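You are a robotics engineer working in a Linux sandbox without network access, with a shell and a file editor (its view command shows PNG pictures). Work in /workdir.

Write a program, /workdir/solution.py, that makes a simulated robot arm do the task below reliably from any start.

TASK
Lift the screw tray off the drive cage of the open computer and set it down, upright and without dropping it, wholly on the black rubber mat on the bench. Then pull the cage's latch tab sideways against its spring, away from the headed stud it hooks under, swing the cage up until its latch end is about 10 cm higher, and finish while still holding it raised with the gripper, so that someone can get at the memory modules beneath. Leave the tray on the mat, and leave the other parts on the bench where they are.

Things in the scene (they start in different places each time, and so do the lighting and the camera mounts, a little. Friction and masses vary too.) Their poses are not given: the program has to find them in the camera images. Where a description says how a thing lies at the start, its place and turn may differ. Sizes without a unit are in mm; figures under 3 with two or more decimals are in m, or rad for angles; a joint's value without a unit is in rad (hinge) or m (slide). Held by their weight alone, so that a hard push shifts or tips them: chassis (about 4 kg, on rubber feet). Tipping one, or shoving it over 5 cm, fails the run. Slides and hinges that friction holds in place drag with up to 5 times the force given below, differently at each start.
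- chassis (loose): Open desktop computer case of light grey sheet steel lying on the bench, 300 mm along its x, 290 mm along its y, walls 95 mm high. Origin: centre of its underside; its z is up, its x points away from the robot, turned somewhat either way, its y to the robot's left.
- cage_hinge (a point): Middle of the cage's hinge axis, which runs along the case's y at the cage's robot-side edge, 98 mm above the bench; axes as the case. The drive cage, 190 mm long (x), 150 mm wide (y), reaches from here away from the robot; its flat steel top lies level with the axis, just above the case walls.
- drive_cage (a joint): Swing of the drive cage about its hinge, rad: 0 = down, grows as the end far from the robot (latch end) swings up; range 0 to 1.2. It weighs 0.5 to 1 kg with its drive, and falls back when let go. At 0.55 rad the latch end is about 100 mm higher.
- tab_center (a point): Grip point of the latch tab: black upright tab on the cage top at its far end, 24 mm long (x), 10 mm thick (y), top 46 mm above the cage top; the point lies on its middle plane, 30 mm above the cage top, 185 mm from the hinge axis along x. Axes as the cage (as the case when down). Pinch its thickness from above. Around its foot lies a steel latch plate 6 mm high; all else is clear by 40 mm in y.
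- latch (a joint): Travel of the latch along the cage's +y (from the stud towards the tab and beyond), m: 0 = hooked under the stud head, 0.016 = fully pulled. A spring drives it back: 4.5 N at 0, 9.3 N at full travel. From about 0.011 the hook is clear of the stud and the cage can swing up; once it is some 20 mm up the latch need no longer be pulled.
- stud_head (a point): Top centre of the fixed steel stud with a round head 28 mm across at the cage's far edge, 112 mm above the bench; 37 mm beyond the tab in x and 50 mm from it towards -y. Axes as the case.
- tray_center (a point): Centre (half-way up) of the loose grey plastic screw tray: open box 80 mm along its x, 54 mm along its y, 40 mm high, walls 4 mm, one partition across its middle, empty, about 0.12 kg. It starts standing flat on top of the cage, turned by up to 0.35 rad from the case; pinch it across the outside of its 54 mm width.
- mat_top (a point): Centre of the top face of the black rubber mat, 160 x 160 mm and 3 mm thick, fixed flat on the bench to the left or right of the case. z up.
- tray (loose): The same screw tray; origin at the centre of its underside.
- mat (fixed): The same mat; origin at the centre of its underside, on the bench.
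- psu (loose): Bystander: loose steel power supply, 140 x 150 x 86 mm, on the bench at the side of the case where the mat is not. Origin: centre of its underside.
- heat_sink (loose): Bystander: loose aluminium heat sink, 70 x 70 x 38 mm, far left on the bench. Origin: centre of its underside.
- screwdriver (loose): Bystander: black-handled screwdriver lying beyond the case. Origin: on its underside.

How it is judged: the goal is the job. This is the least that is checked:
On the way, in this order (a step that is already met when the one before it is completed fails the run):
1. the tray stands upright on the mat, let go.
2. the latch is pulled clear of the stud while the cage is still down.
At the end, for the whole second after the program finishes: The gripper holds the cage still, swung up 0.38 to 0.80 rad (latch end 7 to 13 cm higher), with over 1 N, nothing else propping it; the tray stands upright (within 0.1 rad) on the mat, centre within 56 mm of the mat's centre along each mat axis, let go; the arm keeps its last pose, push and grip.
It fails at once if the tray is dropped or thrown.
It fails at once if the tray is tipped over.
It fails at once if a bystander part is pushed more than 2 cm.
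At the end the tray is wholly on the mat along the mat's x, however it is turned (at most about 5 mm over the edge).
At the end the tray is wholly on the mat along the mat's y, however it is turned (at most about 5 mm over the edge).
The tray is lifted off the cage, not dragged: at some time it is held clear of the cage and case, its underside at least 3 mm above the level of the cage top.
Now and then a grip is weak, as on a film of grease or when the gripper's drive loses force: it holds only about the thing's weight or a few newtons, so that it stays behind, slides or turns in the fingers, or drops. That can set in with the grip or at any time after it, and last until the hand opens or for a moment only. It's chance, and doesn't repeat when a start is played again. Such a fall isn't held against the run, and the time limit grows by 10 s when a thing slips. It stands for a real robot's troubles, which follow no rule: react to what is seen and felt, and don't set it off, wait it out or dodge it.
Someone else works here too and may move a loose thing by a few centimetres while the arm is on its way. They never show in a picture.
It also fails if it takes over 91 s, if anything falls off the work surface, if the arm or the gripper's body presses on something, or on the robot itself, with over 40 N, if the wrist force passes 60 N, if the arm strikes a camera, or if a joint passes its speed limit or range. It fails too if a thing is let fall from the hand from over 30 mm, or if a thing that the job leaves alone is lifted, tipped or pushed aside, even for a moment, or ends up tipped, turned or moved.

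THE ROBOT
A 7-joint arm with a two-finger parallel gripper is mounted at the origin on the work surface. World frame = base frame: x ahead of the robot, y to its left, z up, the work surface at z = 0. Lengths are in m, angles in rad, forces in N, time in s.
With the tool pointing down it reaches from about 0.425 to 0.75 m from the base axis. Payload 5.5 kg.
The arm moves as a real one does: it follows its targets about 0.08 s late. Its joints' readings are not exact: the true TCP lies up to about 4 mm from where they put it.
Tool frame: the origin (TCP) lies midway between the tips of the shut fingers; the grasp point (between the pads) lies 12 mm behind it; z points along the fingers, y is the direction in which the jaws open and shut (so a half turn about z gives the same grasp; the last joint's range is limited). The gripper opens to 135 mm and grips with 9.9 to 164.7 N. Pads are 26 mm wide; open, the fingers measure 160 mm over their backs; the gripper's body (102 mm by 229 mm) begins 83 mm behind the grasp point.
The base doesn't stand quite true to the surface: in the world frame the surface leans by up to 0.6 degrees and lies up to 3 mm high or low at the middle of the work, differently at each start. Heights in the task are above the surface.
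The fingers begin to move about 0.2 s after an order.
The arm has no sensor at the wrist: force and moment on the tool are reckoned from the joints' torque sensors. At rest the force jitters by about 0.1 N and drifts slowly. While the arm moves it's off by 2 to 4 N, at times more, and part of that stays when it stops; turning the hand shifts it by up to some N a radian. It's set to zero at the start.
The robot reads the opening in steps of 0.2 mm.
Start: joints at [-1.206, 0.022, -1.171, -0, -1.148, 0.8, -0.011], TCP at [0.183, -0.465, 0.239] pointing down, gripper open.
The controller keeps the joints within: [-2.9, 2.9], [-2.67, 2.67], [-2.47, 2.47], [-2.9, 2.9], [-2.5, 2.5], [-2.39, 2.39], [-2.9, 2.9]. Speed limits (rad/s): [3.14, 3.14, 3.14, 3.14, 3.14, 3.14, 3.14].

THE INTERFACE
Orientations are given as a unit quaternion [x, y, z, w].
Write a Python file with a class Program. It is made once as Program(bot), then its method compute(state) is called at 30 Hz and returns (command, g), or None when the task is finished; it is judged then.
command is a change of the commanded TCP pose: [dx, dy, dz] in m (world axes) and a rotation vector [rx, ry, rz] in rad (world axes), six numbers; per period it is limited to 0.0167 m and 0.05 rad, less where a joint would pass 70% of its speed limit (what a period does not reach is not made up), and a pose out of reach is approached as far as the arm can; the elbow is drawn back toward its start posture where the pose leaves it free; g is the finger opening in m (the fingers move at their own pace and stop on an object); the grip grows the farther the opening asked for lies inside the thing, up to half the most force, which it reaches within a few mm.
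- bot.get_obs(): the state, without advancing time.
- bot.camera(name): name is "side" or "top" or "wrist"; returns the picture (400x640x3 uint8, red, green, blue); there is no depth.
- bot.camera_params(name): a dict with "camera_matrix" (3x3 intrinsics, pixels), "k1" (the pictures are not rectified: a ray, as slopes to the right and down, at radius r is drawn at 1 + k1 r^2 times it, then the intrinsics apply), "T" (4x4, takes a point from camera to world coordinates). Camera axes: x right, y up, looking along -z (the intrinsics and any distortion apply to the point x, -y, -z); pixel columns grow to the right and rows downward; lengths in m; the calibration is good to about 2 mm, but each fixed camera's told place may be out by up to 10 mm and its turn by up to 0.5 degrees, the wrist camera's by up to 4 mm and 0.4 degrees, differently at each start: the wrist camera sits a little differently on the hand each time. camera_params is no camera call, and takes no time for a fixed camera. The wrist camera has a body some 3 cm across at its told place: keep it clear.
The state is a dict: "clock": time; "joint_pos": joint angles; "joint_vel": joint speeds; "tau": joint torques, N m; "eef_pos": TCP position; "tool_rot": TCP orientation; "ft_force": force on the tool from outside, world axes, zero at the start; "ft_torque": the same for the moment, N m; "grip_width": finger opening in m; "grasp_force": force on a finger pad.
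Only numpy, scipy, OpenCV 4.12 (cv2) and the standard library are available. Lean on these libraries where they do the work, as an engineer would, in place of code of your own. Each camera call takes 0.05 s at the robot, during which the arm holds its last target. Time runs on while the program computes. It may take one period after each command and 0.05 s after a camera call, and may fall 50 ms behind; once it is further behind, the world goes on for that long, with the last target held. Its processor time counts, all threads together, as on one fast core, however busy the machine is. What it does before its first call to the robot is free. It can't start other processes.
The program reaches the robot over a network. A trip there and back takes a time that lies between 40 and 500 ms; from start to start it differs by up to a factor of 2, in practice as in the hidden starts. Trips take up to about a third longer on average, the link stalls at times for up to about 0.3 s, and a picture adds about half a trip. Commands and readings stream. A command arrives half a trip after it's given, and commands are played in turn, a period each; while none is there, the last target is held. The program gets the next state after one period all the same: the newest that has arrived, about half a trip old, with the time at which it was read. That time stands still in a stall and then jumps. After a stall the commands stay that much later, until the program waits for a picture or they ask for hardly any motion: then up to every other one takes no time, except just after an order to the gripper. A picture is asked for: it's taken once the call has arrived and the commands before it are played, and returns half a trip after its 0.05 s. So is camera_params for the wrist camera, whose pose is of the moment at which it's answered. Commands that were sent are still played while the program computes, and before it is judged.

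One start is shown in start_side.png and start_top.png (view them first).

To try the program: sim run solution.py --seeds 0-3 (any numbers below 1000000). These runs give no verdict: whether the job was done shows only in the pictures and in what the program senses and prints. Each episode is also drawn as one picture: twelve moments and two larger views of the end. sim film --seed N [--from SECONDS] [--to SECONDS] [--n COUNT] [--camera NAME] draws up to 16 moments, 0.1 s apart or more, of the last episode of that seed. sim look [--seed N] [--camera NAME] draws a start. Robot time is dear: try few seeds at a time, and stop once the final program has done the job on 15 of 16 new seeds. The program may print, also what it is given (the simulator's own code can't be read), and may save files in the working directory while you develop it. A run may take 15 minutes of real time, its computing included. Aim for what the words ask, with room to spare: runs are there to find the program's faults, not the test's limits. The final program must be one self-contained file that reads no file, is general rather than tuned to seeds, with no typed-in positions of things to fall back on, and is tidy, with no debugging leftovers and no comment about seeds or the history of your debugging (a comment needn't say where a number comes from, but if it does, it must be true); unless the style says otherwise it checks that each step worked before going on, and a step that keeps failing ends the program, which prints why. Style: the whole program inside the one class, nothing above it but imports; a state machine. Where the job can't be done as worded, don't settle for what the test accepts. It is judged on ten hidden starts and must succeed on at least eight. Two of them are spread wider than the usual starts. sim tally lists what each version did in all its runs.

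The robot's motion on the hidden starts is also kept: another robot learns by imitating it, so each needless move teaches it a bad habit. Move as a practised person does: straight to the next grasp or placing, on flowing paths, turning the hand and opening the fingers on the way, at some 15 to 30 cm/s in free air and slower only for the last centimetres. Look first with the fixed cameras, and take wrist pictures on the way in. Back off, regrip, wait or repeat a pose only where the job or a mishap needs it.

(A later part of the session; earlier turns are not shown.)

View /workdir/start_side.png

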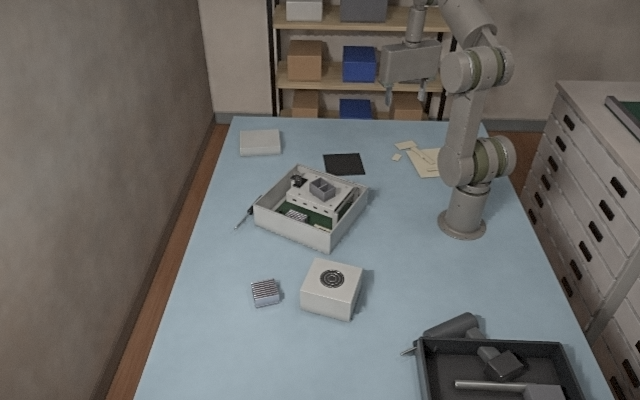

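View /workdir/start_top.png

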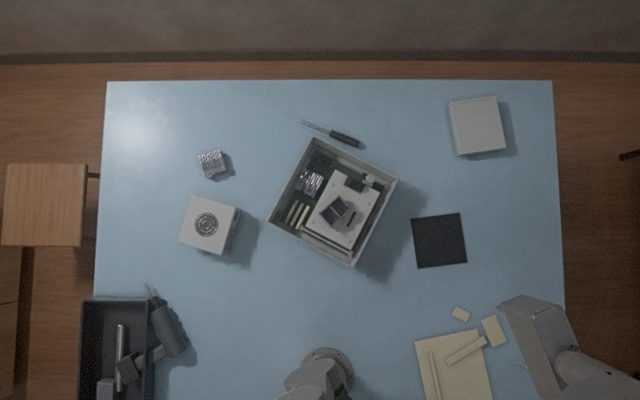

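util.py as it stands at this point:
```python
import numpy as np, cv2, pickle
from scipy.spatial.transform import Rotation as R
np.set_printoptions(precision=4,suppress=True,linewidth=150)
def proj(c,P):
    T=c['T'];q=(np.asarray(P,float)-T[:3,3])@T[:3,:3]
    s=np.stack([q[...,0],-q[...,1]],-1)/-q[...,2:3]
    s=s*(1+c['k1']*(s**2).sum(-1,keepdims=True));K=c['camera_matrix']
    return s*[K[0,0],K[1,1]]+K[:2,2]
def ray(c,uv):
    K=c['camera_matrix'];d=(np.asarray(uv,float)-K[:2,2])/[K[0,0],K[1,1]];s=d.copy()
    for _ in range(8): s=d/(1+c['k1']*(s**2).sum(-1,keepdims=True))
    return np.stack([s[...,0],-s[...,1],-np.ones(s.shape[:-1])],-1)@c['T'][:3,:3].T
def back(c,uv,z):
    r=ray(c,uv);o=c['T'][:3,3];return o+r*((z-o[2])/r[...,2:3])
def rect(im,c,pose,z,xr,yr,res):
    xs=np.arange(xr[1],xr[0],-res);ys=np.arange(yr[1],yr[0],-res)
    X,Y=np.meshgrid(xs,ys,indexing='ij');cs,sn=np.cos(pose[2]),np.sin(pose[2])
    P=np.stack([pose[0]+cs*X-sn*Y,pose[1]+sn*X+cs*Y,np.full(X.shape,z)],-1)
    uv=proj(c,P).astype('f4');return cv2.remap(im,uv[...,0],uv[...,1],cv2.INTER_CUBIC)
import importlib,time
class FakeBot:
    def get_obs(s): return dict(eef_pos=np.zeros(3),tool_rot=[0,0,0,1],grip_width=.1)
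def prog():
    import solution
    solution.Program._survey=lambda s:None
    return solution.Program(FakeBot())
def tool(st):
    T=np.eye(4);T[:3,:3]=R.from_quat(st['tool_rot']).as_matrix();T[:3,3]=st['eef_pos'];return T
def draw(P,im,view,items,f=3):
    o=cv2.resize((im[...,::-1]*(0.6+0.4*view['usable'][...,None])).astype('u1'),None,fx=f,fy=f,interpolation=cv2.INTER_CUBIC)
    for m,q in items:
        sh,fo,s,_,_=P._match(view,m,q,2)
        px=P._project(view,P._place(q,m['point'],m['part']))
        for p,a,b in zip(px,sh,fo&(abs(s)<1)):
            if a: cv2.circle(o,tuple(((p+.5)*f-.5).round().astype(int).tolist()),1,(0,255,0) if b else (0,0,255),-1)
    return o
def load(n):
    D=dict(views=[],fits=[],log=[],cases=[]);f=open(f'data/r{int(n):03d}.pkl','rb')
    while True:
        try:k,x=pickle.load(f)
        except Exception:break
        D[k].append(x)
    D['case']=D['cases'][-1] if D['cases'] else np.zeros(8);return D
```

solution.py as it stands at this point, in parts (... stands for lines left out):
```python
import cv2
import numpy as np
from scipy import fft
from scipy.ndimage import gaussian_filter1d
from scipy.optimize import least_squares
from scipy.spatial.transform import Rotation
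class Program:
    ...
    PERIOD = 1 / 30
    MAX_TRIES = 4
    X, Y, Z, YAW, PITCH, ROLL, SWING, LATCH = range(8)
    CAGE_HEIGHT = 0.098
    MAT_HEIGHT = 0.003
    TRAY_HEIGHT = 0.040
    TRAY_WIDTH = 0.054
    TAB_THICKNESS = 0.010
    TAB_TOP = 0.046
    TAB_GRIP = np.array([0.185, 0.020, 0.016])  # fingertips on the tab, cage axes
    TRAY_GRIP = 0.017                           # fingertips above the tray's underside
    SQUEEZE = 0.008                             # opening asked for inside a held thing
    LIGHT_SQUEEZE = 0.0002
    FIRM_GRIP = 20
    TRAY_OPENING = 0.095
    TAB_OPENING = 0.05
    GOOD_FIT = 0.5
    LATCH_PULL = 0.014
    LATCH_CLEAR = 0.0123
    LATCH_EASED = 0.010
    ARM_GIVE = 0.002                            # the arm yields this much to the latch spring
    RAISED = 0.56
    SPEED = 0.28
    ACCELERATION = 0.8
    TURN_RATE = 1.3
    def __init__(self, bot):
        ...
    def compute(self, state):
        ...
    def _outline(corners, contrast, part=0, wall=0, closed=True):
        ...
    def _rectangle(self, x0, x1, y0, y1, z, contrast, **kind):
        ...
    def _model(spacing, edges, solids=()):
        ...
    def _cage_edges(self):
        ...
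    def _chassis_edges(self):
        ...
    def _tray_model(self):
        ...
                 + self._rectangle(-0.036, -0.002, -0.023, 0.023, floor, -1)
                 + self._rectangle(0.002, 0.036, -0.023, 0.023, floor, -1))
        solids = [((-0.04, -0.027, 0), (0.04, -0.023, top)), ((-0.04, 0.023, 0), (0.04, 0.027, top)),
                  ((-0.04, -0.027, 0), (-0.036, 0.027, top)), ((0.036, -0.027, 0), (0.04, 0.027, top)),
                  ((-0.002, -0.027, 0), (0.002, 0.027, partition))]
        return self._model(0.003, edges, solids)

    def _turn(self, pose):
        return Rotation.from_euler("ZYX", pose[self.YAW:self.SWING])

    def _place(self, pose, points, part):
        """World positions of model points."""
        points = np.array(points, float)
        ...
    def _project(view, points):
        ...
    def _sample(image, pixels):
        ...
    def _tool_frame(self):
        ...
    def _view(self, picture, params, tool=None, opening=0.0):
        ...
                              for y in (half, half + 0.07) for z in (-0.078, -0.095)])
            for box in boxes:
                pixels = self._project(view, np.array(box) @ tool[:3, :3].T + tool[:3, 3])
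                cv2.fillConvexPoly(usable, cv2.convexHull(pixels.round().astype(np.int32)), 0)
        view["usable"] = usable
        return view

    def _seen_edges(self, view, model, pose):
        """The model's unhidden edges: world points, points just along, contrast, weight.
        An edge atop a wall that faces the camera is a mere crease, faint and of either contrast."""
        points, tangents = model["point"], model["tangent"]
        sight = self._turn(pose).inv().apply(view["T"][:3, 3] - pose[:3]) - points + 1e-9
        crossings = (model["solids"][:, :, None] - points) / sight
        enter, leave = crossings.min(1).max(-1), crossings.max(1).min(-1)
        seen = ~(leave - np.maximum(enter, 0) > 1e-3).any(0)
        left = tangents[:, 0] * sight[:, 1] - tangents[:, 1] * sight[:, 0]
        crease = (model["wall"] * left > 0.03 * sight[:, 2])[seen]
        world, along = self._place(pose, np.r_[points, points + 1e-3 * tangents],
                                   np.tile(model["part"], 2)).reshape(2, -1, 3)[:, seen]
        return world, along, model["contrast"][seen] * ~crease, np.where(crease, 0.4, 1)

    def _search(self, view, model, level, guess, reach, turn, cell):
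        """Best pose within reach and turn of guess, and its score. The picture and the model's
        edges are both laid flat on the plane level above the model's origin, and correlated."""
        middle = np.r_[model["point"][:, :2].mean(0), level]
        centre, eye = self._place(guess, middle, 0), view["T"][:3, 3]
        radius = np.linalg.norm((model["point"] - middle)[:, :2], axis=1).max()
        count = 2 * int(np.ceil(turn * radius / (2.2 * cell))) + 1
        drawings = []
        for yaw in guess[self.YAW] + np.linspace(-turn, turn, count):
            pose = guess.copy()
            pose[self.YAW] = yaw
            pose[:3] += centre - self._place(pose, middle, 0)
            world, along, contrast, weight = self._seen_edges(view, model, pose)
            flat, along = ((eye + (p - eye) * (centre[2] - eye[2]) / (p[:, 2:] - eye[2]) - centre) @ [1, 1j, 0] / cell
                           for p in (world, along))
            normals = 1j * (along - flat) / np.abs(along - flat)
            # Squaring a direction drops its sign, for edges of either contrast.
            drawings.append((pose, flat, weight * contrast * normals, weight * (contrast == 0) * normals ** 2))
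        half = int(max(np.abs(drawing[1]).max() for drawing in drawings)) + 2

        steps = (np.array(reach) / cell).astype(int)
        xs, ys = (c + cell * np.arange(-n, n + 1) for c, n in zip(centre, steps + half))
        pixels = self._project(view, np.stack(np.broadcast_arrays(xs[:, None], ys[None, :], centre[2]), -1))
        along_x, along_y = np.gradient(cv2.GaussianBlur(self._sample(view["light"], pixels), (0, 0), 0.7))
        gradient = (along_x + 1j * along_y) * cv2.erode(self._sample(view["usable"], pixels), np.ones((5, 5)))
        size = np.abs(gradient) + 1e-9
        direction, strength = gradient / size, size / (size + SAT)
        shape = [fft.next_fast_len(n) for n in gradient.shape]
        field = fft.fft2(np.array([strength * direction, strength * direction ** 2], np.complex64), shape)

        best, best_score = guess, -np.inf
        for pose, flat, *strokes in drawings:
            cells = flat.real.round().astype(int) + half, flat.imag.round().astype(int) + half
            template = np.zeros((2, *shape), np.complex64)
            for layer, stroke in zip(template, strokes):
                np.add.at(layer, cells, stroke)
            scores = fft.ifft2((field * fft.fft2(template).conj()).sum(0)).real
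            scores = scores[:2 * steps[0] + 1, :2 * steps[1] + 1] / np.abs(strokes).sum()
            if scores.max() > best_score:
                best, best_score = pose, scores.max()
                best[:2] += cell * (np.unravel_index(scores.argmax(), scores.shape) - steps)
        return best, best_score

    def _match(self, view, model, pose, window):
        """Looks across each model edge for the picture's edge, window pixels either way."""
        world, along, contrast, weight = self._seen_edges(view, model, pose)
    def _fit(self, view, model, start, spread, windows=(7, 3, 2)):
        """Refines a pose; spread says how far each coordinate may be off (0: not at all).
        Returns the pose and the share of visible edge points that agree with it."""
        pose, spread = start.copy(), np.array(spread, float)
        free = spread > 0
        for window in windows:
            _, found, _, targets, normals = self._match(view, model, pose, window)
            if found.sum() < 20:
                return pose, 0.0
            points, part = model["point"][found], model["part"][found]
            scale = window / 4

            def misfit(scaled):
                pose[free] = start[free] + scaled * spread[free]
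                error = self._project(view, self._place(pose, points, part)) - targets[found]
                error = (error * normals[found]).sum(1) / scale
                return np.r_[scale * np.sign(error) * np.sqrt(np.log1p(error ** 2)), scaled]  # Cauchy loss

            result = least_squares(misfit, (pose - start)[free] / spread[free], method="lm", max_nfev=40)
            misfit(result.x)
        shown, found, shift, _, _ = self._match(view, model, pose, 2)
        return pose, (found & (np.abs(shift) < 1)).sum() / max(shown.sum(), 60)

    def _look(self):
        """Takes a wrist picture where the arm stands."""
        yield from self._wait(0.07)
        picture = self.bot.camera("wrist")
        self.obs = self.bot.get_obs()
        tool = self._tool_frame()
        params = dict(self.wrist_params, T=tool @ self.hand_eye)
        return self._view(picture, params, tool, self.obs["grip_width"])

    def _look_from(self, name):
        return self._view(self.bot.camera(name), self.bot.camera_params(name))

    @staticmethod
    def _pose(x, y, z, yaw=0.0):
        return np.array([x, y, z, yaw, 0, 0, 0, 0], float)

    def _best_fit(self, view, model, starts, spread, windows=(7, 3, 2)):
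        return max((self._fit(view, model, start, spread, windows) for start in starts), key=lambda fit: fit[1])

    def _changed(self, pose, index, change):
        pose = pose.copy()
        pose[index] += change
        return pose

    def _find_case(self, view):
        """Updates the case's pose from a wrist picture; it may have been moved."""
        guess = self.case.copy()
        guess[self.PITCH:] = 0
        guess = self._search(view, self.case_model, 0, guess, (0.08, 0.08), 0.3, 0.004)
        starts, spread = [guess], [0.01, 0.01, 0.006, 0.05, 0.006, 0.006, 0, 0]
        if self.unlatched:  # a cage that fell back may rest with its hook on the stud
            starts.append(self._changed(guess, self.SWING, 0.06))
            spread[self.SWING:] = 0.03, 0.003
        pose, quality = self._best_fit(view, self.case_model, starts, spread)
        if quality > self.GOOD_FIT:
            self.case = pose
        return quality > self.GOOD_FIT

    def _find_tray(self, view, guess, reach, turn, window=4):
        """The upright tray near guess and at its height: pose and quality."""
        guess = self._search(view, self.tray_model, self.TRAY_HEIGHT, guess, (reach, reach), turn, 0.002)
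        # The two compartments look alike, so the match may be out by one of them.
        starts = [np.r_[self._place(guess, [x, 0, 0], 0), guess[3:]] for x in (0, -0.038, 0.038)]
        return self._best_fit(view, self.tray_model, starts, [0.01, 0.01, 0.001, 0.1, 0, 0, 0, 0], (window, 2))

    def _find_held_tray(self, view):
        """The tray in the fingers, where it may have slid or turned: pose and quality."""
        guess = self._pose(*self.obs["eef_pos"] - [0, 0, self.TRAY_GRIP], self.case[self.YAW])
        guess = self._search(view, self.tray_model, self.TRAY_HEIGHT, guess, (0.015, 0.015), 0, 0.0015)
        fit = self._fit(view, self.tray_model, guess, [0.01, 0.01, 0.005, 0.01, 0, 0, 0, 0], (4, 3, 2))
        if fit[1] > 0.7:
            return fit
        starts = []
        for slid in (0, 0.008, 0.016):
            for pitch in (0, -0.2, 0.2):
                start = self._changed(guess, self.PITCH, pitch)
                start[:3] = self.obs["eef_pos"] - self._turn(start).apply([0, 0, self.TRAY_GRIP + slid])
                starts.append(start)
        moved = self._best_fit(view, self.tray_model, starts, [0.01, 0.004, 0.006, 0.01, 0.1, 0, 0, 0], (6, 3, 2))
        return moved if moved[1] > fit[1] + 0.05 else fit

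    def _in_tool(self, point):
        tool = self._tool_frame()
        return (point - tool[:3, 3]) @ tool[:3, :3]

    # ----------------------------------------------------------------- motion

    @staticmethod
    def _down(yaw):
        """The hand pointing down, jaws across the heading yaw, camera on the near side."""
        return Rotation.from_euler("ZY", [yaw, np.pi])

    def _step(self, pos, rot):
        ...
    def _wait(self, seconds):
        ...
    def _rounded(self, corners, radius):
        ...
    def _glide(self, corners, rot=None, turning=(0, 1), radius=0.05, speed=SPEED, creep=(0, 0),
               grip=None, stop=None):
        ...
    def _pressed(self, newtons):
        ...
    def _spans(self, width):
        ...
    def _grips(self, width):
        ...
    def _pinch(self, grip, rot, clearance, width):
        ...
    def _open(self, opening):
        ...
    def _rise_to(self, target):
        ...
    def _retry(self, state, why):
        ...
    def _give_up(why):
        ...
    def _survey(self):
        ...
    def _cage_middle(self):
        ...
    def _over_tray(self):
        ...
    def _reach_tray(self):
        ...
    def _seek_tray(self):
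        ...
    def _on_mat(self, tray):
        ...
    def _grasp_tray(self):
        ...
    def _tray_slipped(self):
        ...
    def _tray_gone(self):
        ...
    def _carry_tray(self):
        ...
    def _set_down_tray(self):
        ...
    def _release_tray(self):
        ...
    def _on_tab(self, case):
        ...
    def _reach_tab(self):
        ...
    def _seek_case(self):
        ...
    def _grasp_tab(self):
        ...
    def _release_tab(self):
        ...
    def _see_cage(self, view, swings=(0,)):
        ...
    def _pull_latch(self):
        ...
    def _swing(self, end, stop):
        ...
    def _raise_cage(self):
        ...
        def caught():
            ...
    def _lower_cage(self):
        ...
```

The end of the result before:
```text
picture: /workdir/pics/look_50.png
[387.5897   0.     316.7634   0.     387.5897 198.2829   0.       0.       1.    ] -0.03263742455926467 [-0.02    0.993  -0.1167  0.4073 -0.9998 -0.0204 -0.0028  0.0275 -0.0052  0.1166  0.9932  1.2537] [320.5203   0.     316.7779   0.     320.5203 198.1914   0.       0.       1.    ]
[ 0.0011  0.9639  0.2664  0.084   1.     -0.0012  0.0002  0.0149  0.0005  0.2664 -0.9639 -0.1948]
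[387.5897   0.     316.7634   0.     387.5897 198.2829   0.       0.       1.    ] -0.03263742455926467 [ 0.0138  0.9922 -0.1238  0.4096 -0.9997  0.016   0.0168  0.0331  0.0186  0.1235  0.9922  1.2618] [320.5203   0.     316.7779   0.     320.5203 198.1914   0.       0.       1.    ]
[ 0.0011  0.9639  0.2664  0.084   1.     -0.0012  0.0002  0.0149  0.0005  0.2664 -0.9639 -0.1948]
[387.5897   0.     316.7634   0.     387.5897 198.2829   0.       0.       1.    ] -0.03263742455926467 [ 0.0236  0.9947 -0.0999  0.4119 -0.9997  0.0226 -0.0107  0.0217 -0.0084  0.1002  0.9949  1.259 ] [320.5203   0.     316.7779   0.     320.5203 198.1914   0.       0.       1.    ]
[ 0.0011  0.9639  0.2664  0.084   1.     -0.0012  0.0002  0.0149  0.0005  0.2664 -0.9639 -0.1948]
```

```bash
cd /workdir; python3 - <<'E'
s=open('solution.py').read()
a=s.index("    def _match");b=s.index("    def _in_tool")
s=s[:a]+'''    def _match(self, view, model, pose, window):
        """Looks across each model edge for the picture's edge, window pixels either way.
        Returns each point's weight (0 if hidden), whether its edge was found, how far
        across it lies, at which pixel, and the edge's normal."""
        world, along, contrast, weight = self._seen_edges(view, model, pose)
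        pixels = self._project(view, world)
        along = self._project(view, along) - pixels
        normals = along[:, ::-1] * [1, -1] / (np.linalg.norm(along, axis=1, keepdims=True) + 1e-9)
        offsets = np.arange(-window - 1, window + 1.1, 0.5)
        lines = pixels[:, None] + offsets[None, :, None] * normals[:, None]
        weight = weight * (self._sample(view["usable"], lines).min(1) > 0.9)

        light = self._sample(view["light"], lines)
        slope = light[:, 2:] - light[:, :-2]
        slope = np.where(contrast[:, None] == 0, np.abs(slope), contrast[:, None] * slope)
        before, middle, after = slope[:, :-2], slope[:, 1:-1], slope[:, 2:]
        offsets = offsets[2:-2]
        peaks = (middle >= before) & (middle > after) & (middle > 0.15)
        merit = peaks * np.sqrt(np.abs(middle)) * np.exp(-0.5 * (offsets / window) ** 2)
        pick = np.arange(len(merit)), merit.argmax(1)
        bend = np.minimum(before[pick] - 2 * middle[pick] + after[pick], -1e-9)
        shift = offsets[pick[1]] + 0.25 * np.clip((before[pick] - after[pick]) / bend, -1, 1)
        return weight, (weight > 0) & peaks[pick], shift, pixels + shift[:, None] * normals, normals

    def _fit(self, view, model, start, spread, windows):
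        """Refines a pose; spread says how far each coordinate may be off (0: not at all).
        Returns the pose and its quality: the share of visible edge points that agree."""
        pose, spread = start.copy(), np.array(spread, float)
        free = spread > 0
        for window in windows:
            weight, found, _, targets, normals = self._match(view, model, pose, window)
            if found.sum() < 20:
                return pose, 0.0
            points, part, scale = model["point"][found], model["part"][found], window / 4

            def misfit(scaled):
                pose[free] = start[free] + scaled * spread[free]
                error = self._project(view, self._place(pose, points, part)) - targets[found]
                error = (error * normals[found]).sum(1) / scale
                cauchy = scale * np.sign(error) * np.sqrt(np.log1p(error ** 2))
                return np.r_[weight[found] * cauchy, scaled]

            misfit(least_squares(misfit, (pose - start)[free] / spread[free], max_nfev=6).x)
        weight, found, shift, _, _ = self._match(view, model, pose, 2)
        return pose, weight[found & (np.abs(shift) < 1)].sum() / max(weight.sum(), 50)

    def _best_fit(self, view, model, starts, spread, windows):
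        return max((self._fit(view, model, start, spread, windows) for start in starts), key=lambda fit: fit[1])

    @staticmethod
    def _changed(pose, index, change):
        pose = pose.copy()
        pose[index] += change
        return pose

    def _find_case(self, view):
        """Updates the case's pose from a wrist picture; it may have been moved."""
        guess, _ = self._search(view, self.case_model, 0, self._pose(*self.case[:4]), (0.08, 0.08), 0.3, 0.004)
        guess, _ = self._search(view, self.case_model, 0, guess, (0.006, 0.006), 0.03, 0.002)
        starts, spread = [guess], [0.005, 0.005, 0.004, 0.02, 0.004, 0.004, 0, 0]
        if self.unlatched:  # a cage that fell back may rest with its hook on the stud
            starts.append(self._changed(guess, self.SWING, 0.06))
            spread[self.SWING:] = 0.02, 0.003
        pose, quality = self._best_fit(view, self.cage_model, starts, spread, (6, 3, 2))
        if quality > self.GOOD_FIT:
            self.case = pose
        return quality > self.GOOD_FIT

    def _find_tray(self, view, guess, reach):
        """The upright tray near guess and at its height, however turned: pose and score."""
        model, level = self.tray_model, self.TRAY_HEIGHT
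        guess, _ = self._search(view, model, level, guess, (reach, reach), np.pi / 2, 0.002)
        # The two compartments look alike, so that match may be out by one of them.
        starts = [np.r_[self._place(guess, [x, 0, 0], 0), guess[3:]] for x in (0, -0.038, 0.038)]
        return max((self._search(view, model, level, start, (0.01, 0.01), 0.08, 0.001) for start in starts),
                   key=lambda match: match[1])

    def _find_held_tray(self, view):
        """The tray in the fingers, where it may have slid or turned: pose and quality."""
        guess = self._pose(*self.obs["eef_pos"] - [0, 0, self.TRAY_GRIP], self.case[self.YAW])
        guess, _ = self._search(view, self.tray_model, self.TRAY_HEIGHT, guess, (0.015, 0.015), 0, 0.001)
        fit = self._fit(view, self.tray_model, guess, [0.01, 0.01, 0.005, 0.01, 0, 0, 0, 0], (4, 3, 2))
        if fit[1] > 0.7:
            return fit
        starts = []
        for slid in (0, 0.008, 0.016):
            for pitch in (0, -0.2, 0.2):
                start = self._changed(guess, self.PITCH, pitch)
                start[:3] = self.obs["eef_pos"] - self._turn(start).apply([0, 0, self.TRAY_GRIP + slid])
                starts.append(start)
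        moved = self._best_fit(view, self.tray_model, starts, [0.01, 0.004, 0.006, 0.01, 0.1, 0, 0, 0], (6, 3, 2))
        return moved if moved[1] > fit[1] + 0.05 else fit

'''+s[b:]
s=s.replace('''        world, along = self._place(pose, np.r_[points, points + 1e-3 * tangents],
                                   np.tile(model["part"], 2)).reshape(2, -1, 3)[:, seen]
        return world, along, model["contrast"][seen] * ~crease, np.where(crease, 0.4, 1)''','''        world, along = (self._place(pose, p, model["part"]) for p in (points, points + 1e-3 * tangents))
        return world, along, model["contrast"] * ~crease, seen * np.where(crease, 0.4, 1)''').replace("sight[:, 2])[seen]","sight[:, 2])").replace("crease = (model[\"wall\"] * left > 0.03 * sight[:, 2])","crease = model[\"wall\"] * left > 0.03 * sight[:, 2]")
s=s.replace("The model's unhidden edges: world points, points just along, contrast, weight.","The model's edges: world points, points just along, contrast, weight (0 if hidden).").replace("size + SAT","size + 0.4")
open('solution.py','w').write(s)
u=open('util.py').read().replace("if a: cv2.circle","if a>0: cv2.circle");open('util.py','w').write(u)
E
cat > t2.py <<'E'
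from util import *
P=prog();par=load(0)['views'][0][1];ims=[]
for i in list(range(1,9))+list(range(11,51)):
    im=cv2.imread(f'pics/look_{i}.png')[...,::-1].copy();v=P._view(im,par);t=time.time()
    flat=[0.02,0.02,0,0.1,0,0,0,0];a=P._pose(.47,0,.098)
    c,cs=P._search(v,P.case_model,0,a,(.25,.4),1.2,.006);P.case,cq=P._fit(v,P.case_model,c,flat,(4,2))
    a[2]=.003;m,ms=P._search(v,P.mat_model,0,a,(.27,.6),np.pi/4,.006);m,mq=P._fit(v,P.mat_model,m,flat,(4,2))
    tr,ts=P._find_tray(v,P._cage_middle(),.07)
    rel=P._turn(P.case).inv().apply(tr[:3]-P.case[:3])
    print(i,P.case[[0,1,3]],f'{cs:.2f} {cq:.2f}',m[[0,1,3]],f'{ms:.2f} {mq:.2f}',rel[:2],f'{tr[3]-P.case[3]:.2f} {ts:.2f} {time.time()-t:.2f}s')
    o=draw(P,im,v,[(P.tray_model,tr)],4);u=(P._project(v,P._cage_middle()[:3])*4).astype(int)
    ims.append(o[u[1]-130:u[1]+130,u[0]-120:u[0]+120])
cv2.imwrite('m.png',np.vstack([np.hstack(ims[i:i+8]) for i in range(0,48,8)]))
E
python3 t2.py
```

View /workdir/m.png

```text
Traceback (most recent call last):
  File "/workdir/t2.py", line 5, in <module>
    flat=[0.02,0.02,0,0.1,0,0,0,0];a=P._pose(.47,0,.098)
                                     ^^^^^^^
AttributeError: 'Program' object has no attribute '_pose'
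```

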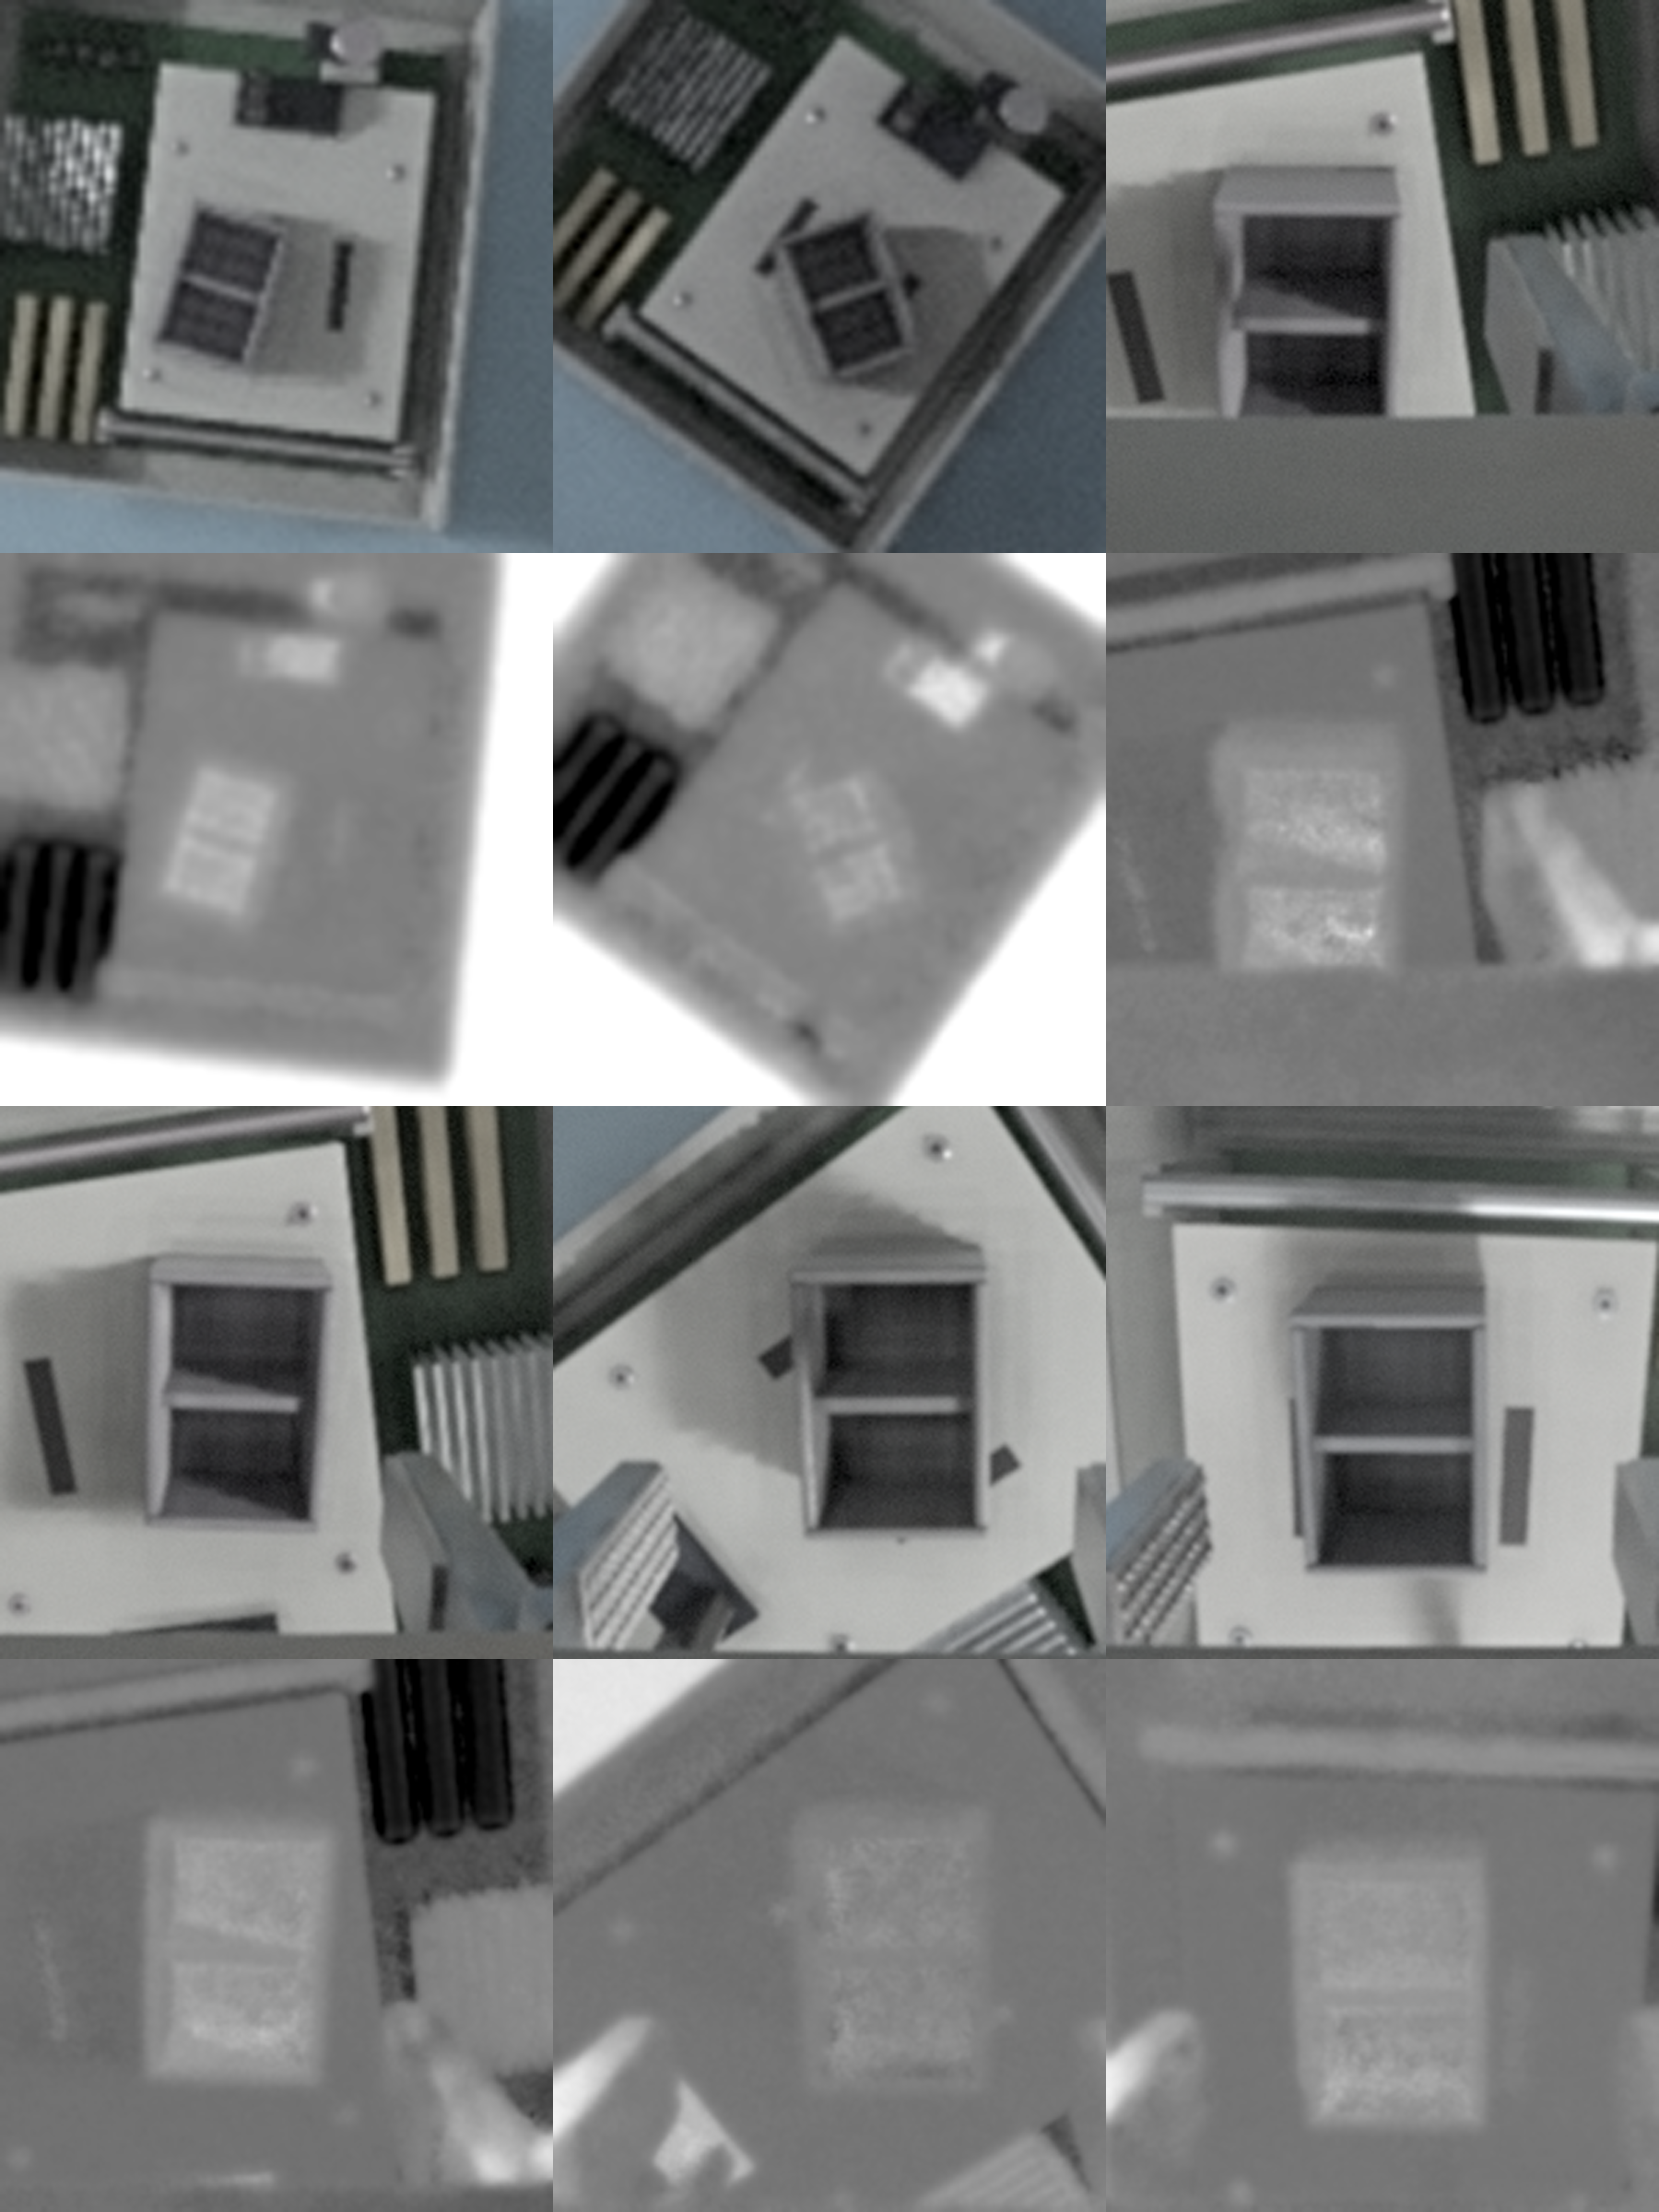

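```bash
cd /workdir; python3 - <<'E'
s=open('solution.py').read()
s=s.replace('''    def _seen_edges(''','''    def _look(self):
        """Takes a wrist picture where the arm stands."""
        yield from self._wait(0.07)
        picture = self.bot.camera("wrist")
        self.obs = self.bot.get_obs()
        tool = self._tool_frame()
        params = dict(self.wrist_params, T=tool @ self.hand_eye)
        return self._view(picture, params, tool, self.obs["grip_width"])

    def _look_from(self, name):
        return self._view(self.bot.camera(name), self.bot.camera_params(name))

    def _seen_edges(''',1).replace('''    def _turn(self''','''    @staticmethod
    def _pose(x, y, z, yaw=0.0):
        return np.array([x, y, z, yaw, 0, 0, 0, 0], float)

    def _turn(self''',1)
open('solution.py','w').write(s)
E
python3 t2.py
```

View /workdir/m.png

```text
1 [ 0.4088 -0.1069  0.1053] 0.54 0.97 [0.3735 0.2736 0.0108] 0.80 1.00 [ 0.0671 -0.0066] 0.04 0.35 0.28s
2 [ 0.437  -0.0158 -0.6528] 0.52 0.83 [ 0.3998 -0.4152 -0.1343] 0.79 0.57 [ 0.0807 -0.011 ] 0.96 0.32 0.41s
3 [ 0.4492  0.0061 -0.1371] 0.57 0.88 [ 0.5111 -0.4013 -0.0435] 0.79 1.00 [0.0779 0.0282] -0.10 0.36 0.42s
4 [0.4588 0.0604 0.0395] 0.58 0.87 [ 0.3998  0.3959 -0.0446] 0.79 0.95 [ 0.0987 -0.008 ] 0.46 0.34 0.36s
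5 [ 0.4702 -0.0931 -0.2983] 0.62 0.96 [ 0.4506 -0.3806 -0.0918] 0.78 0.99 [ 0.1092 -0.0265] 1.56 0.32 0.35s
6 [ 0.4092 -0.0445 -0.2234] 0.54 0.86 [ 0.313  -0.249   0.0737] 0.74 1.00 [ 0.0924 -0.0027] -0.83 0.32 0.36s
7 [ 0.4051 -0.0065 -0.66  ] 0.63 0.79 [ 0.4196  0.3308 -0.1127] 0.80 1.00 [ 0.0651 -0.017 ] -1.48 0.40 0.31s
8 [ 0.4459  0.1137 -0.1413] 0.60 0.85 [ 0.539  -0.2741 -0.1207] 0.80 1.00 [ 0.1129 -0.0265] 0.28 0.33 0.26s
11 [ 0.442  -0.0363 -0.0603] 0.55 0.91 [ 0.5545 -0.3294 -0.064 ] 0.74 1.00 [ 0.0667 -0.012 ] -1.20 0.34 0.28s
12 [0.4803 0.0077 0.3605] 0.63 0.71 [ 0.5014 -0.3516  0.0216] 0.78 1.00 [ 0.081  -0.0164] -0.57 0.33 0.26s
13 [0.4253 0.0514 0.5265] 0.57 0.80 [ 0.4654  0.4321 -0.0399] 0.77 1.00 [ 0.0811 -0.0087] -1.06 0.28 0.42s
14 [ 0.4394 -0.0598 -0.1316] 0.60 0.89 [0.574  0.3075 0.0674] 0.79 1.00 [ 0.0955 -0.0268] 0.13 0.35 0.29s
15 [ 0.4337  0.1185 -0.3303] 0.58 0.73 [ 0.4784 -0.4056 -0.0172] 0.78 1.00 [0.1006 0.0013] 1.11 0.35 0.33s
16 [0.4273 0.0018 0.1432] 0.58 0.79 [0.454  0.3837 0.0333] 0.79 1.00 [ 0.0895 -0.0096] 0.22 0.37 0.28s
17 [0.4288 0.0063 0.5382] 0.60 0.88 [ 0.5536 -0.4196 -0.1207] 0.82 1.00 [ 0.0914 -0.0007] 0.09 0.36 0.29s
18 [ 0.4254 -0.0691 -0.0609] 0.54 0.76 [ 0.3502 -0.2781 -0.1003] 0.79 0.81 [ 0.0858 -0.0129] -0.09 0.32 0.29s
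19 [ 0.4734  0.0554 -0.2501] 0.64 0.73 [ 0.354   0.4527 -0.0299] 0.79 1.00 [0.1007 0.0095] -1.33 0.36 0.27s
20 [ 0.4337  0.06   -0.4681] 0.61 0.81 [ 0.4136 -0.4194 -0.0231] 0.78 0.75 [0.0717 0.0204] 0.28 0.34 0.30s
21 [ 0.4346  0.0481 -0.032 ] 0.57 0.83 [ 0.3717 -0.4103 -0.0892] 0.79 1.00 [0.0709 0.0031] -0.96 0.37 0.32s
22 [ 0.4526 -0.1312  0.1648] 0.52 0.91 [ 0.3226 -0.3837  0.0899] 0.77 0.57 [ 0.0785 -0.0076] 0.92 0.29 0.27s
23 [ 0.4318  0.0413 -0.286 ] 0.57 0.81 [0.3663 0.4249 0.0682] 0.79 1.00 [ 0.0725 -0.0091] -1.24 0.36 0.31s
24 [ 0.4316 -0.1614  0.1336] 0.53 0.86 [0.3468 0.3193 0.0119] 0.77 0.94 [ 0.1093 -0.0134] -1.53 0.32 0.27s
25 [ 0.4986 -0.0215  0.4745] 0.65 0.63 [ 0.5224  0.3977 -0.1787] 0.78 1.00 [0.085  0.0167] -0.22 0.36 0.27s
26 [ 0.4755 -0.1029  0.1731] 0.61 0.60 [ 0.5913 -0.3766 -0.1   ] 0.80 1.00 [ 0.0799 -0.0046] -0.59 0.33 0.27s
27 [0.4359 0.0393 0.5713] 0.62 0.61 [ 0.3445  0.3814 -0.0851] 0.77 1.00 [0.101  0.0053] -0.78 0.30 0.43s
28 [ 0.3843 -0.1597 -0.091 ] 0.56 0.84 [ 0.4458 -0.3878 -0.0707] 0.79 1.00 [ 0.108  -0.0324] -0.13 0.30 0.29s
29 [ 0.4589 -0.0415 -0.2033] 0.59 0.93 [0.4508 0.3165 0.1011] 0.81 1.00 [ 0.0723 -0.019 ] -1.57 0.39 0.39s
30 [ 0.458  -0.1433 -0.0231] 0.59 0.57 [ 0.4654 -0.3942  0.0952] 0.81 1.00 [0.0966 0.0159] -1.20 0.37 0.29s
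31 [ 0.4478 -0.1609  0.2651] 0.52 0.74 [ 0.4725 -0.3913 -0.0139] 0.79 0.80 [0.1167 0.012 ] -1.39 0.33 0.27s
32 [ 0.3953 -0.0459 -0.2652] 0.54 0.90 [ 0.4076 -0.3685  0.0474] 0.73 1.00 [ 0.0697 -0.003 ] -0.61 0.32 0.42s
33 [ 0.452   0.0489 -0.113 ] 0.51 0.89 [0.4655 0.4131 0.0472] 0.77 1.00 [ 0.0927 -0.0069] 0.98 0.26 0.43s
34 [ 0.4238 -0.0249 -0.2607] 0.60 0.93 [ 0.4436  0.4606 -0.0895] 0.80 1.00 [0.0673 0.014 ] 0.87 0.36 0.34s
35 [0.4467 0.0028 0.5313] 0.66 0.83 [ 0.3662  0.3331 -0.1158] 0.79 1.00 [0.0651 0.0077] 0.09 0.37 0.30s
36 [0.4773 0.0344 0.002 ] 0.59 0.87 [ 0.3697 -0.2948  0.0739] 0.75 1.00 [ 0.08  -0.011] -0.88 0.28 0.29s
37 [ 0.4574 -0.0079 -0.2658] 0.55 0.89 [ 0.5171 -0.3644 -0.1271] 0.81 1.00 [0.0639 0.0109] -1.20 0.34 0.33s
38 [0.4381 0.0368 0.0574] 0.60 0.91 [ 0.5299 -0.331  -0.1235] 0.79 1.00 [ 0.0652 -0.0301] -0.18 0.35 0.40s
39 [ 0.44   -0.0387 -0.5014] 0.54 0.84 [ 0.3811  0.4052 -0.0474] 0.78 0.99 [ 0.1072 -0.0006] -1.33 0.30 0.42s
40 [ 0.436  -0.1603  0.4086] 0.59 0.81 [0.4113 0.283  0.1474] 0.81 1.00 [0.0843 0.009 ] -0.33 0.38 0.33s
41 [ 0.3961 -0.0237  0.2892] 0.53 0.82 [ 0.5184 -0.3306  0.0612] 0.78 0.80 [ 0.0752 -0.0166] 0.18 0.36 0.30s
42 [ 0.4759 -0.1492 -0.0621] 0.61 0.86 [ 0.553  -0.4675  0.0264] 0.78 1.00 [ 0.0704 -0.0078] 1.11 0.33 0.33s
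43 [ 0.4311 -0.0401  0.1556] 0.60 0.96 [0.4488 0.4012 0.1422] 0.82 1.00 [ 0.0609 -0.004 ] 0.00 0.35 0.27s
44 [ 0.3932 -0.1135  0.123 ] 0.51 0.92 [0.4296 0.4489 0.0634] 0.75 0.66 [0.071  0.0096] -0.18 0.37 0.41s
45 [ 0.4222 -0.0645 -0.376 ] 0.56 0.95 [ 0.4147  0.3365 -0.0499] 0.79 1.00 [0.064  0.0041] 0.09 0.30 0.42s
46 [0.4328 0.0269 0.1689] 0.63 0.94 [ 0.4224  0.3927 -0.1124] 0.77 1.00 [ 0.0666 -0.0115] 1.02 0.34 0.47s
47 [ 0.4114 -0.0161  0.0433] 0.57 0.85 [ 0.4351  0.3956 -0.1089] 0.82 1.00 [ 0.0954 -0.0148] -0.83 0.32 0.52s
48 [ 0.4544 -0.1235 -0.3264] 0.58 0.90 [ 0.4158 -0.3622  0.085 ] 0.78 0.85 [ 0.0807 -0.0086] -0.88 0.29 0.51s
49 [0.4499 0.0292 0.1906] 0.52 0.88 [ 0.5615 -0.3957 -0.0701] 0.74 1.00 [0.1094 0.0012] -1.39 0.32 0.52s
50 [ 0.4359 -0.0468 -0.1539] 0.53 0.91 [ 0.4476  0.4299 -0.1524] 0.77 1.00 [0.0674 0.0142] 0.50 0.31 0.50s
```

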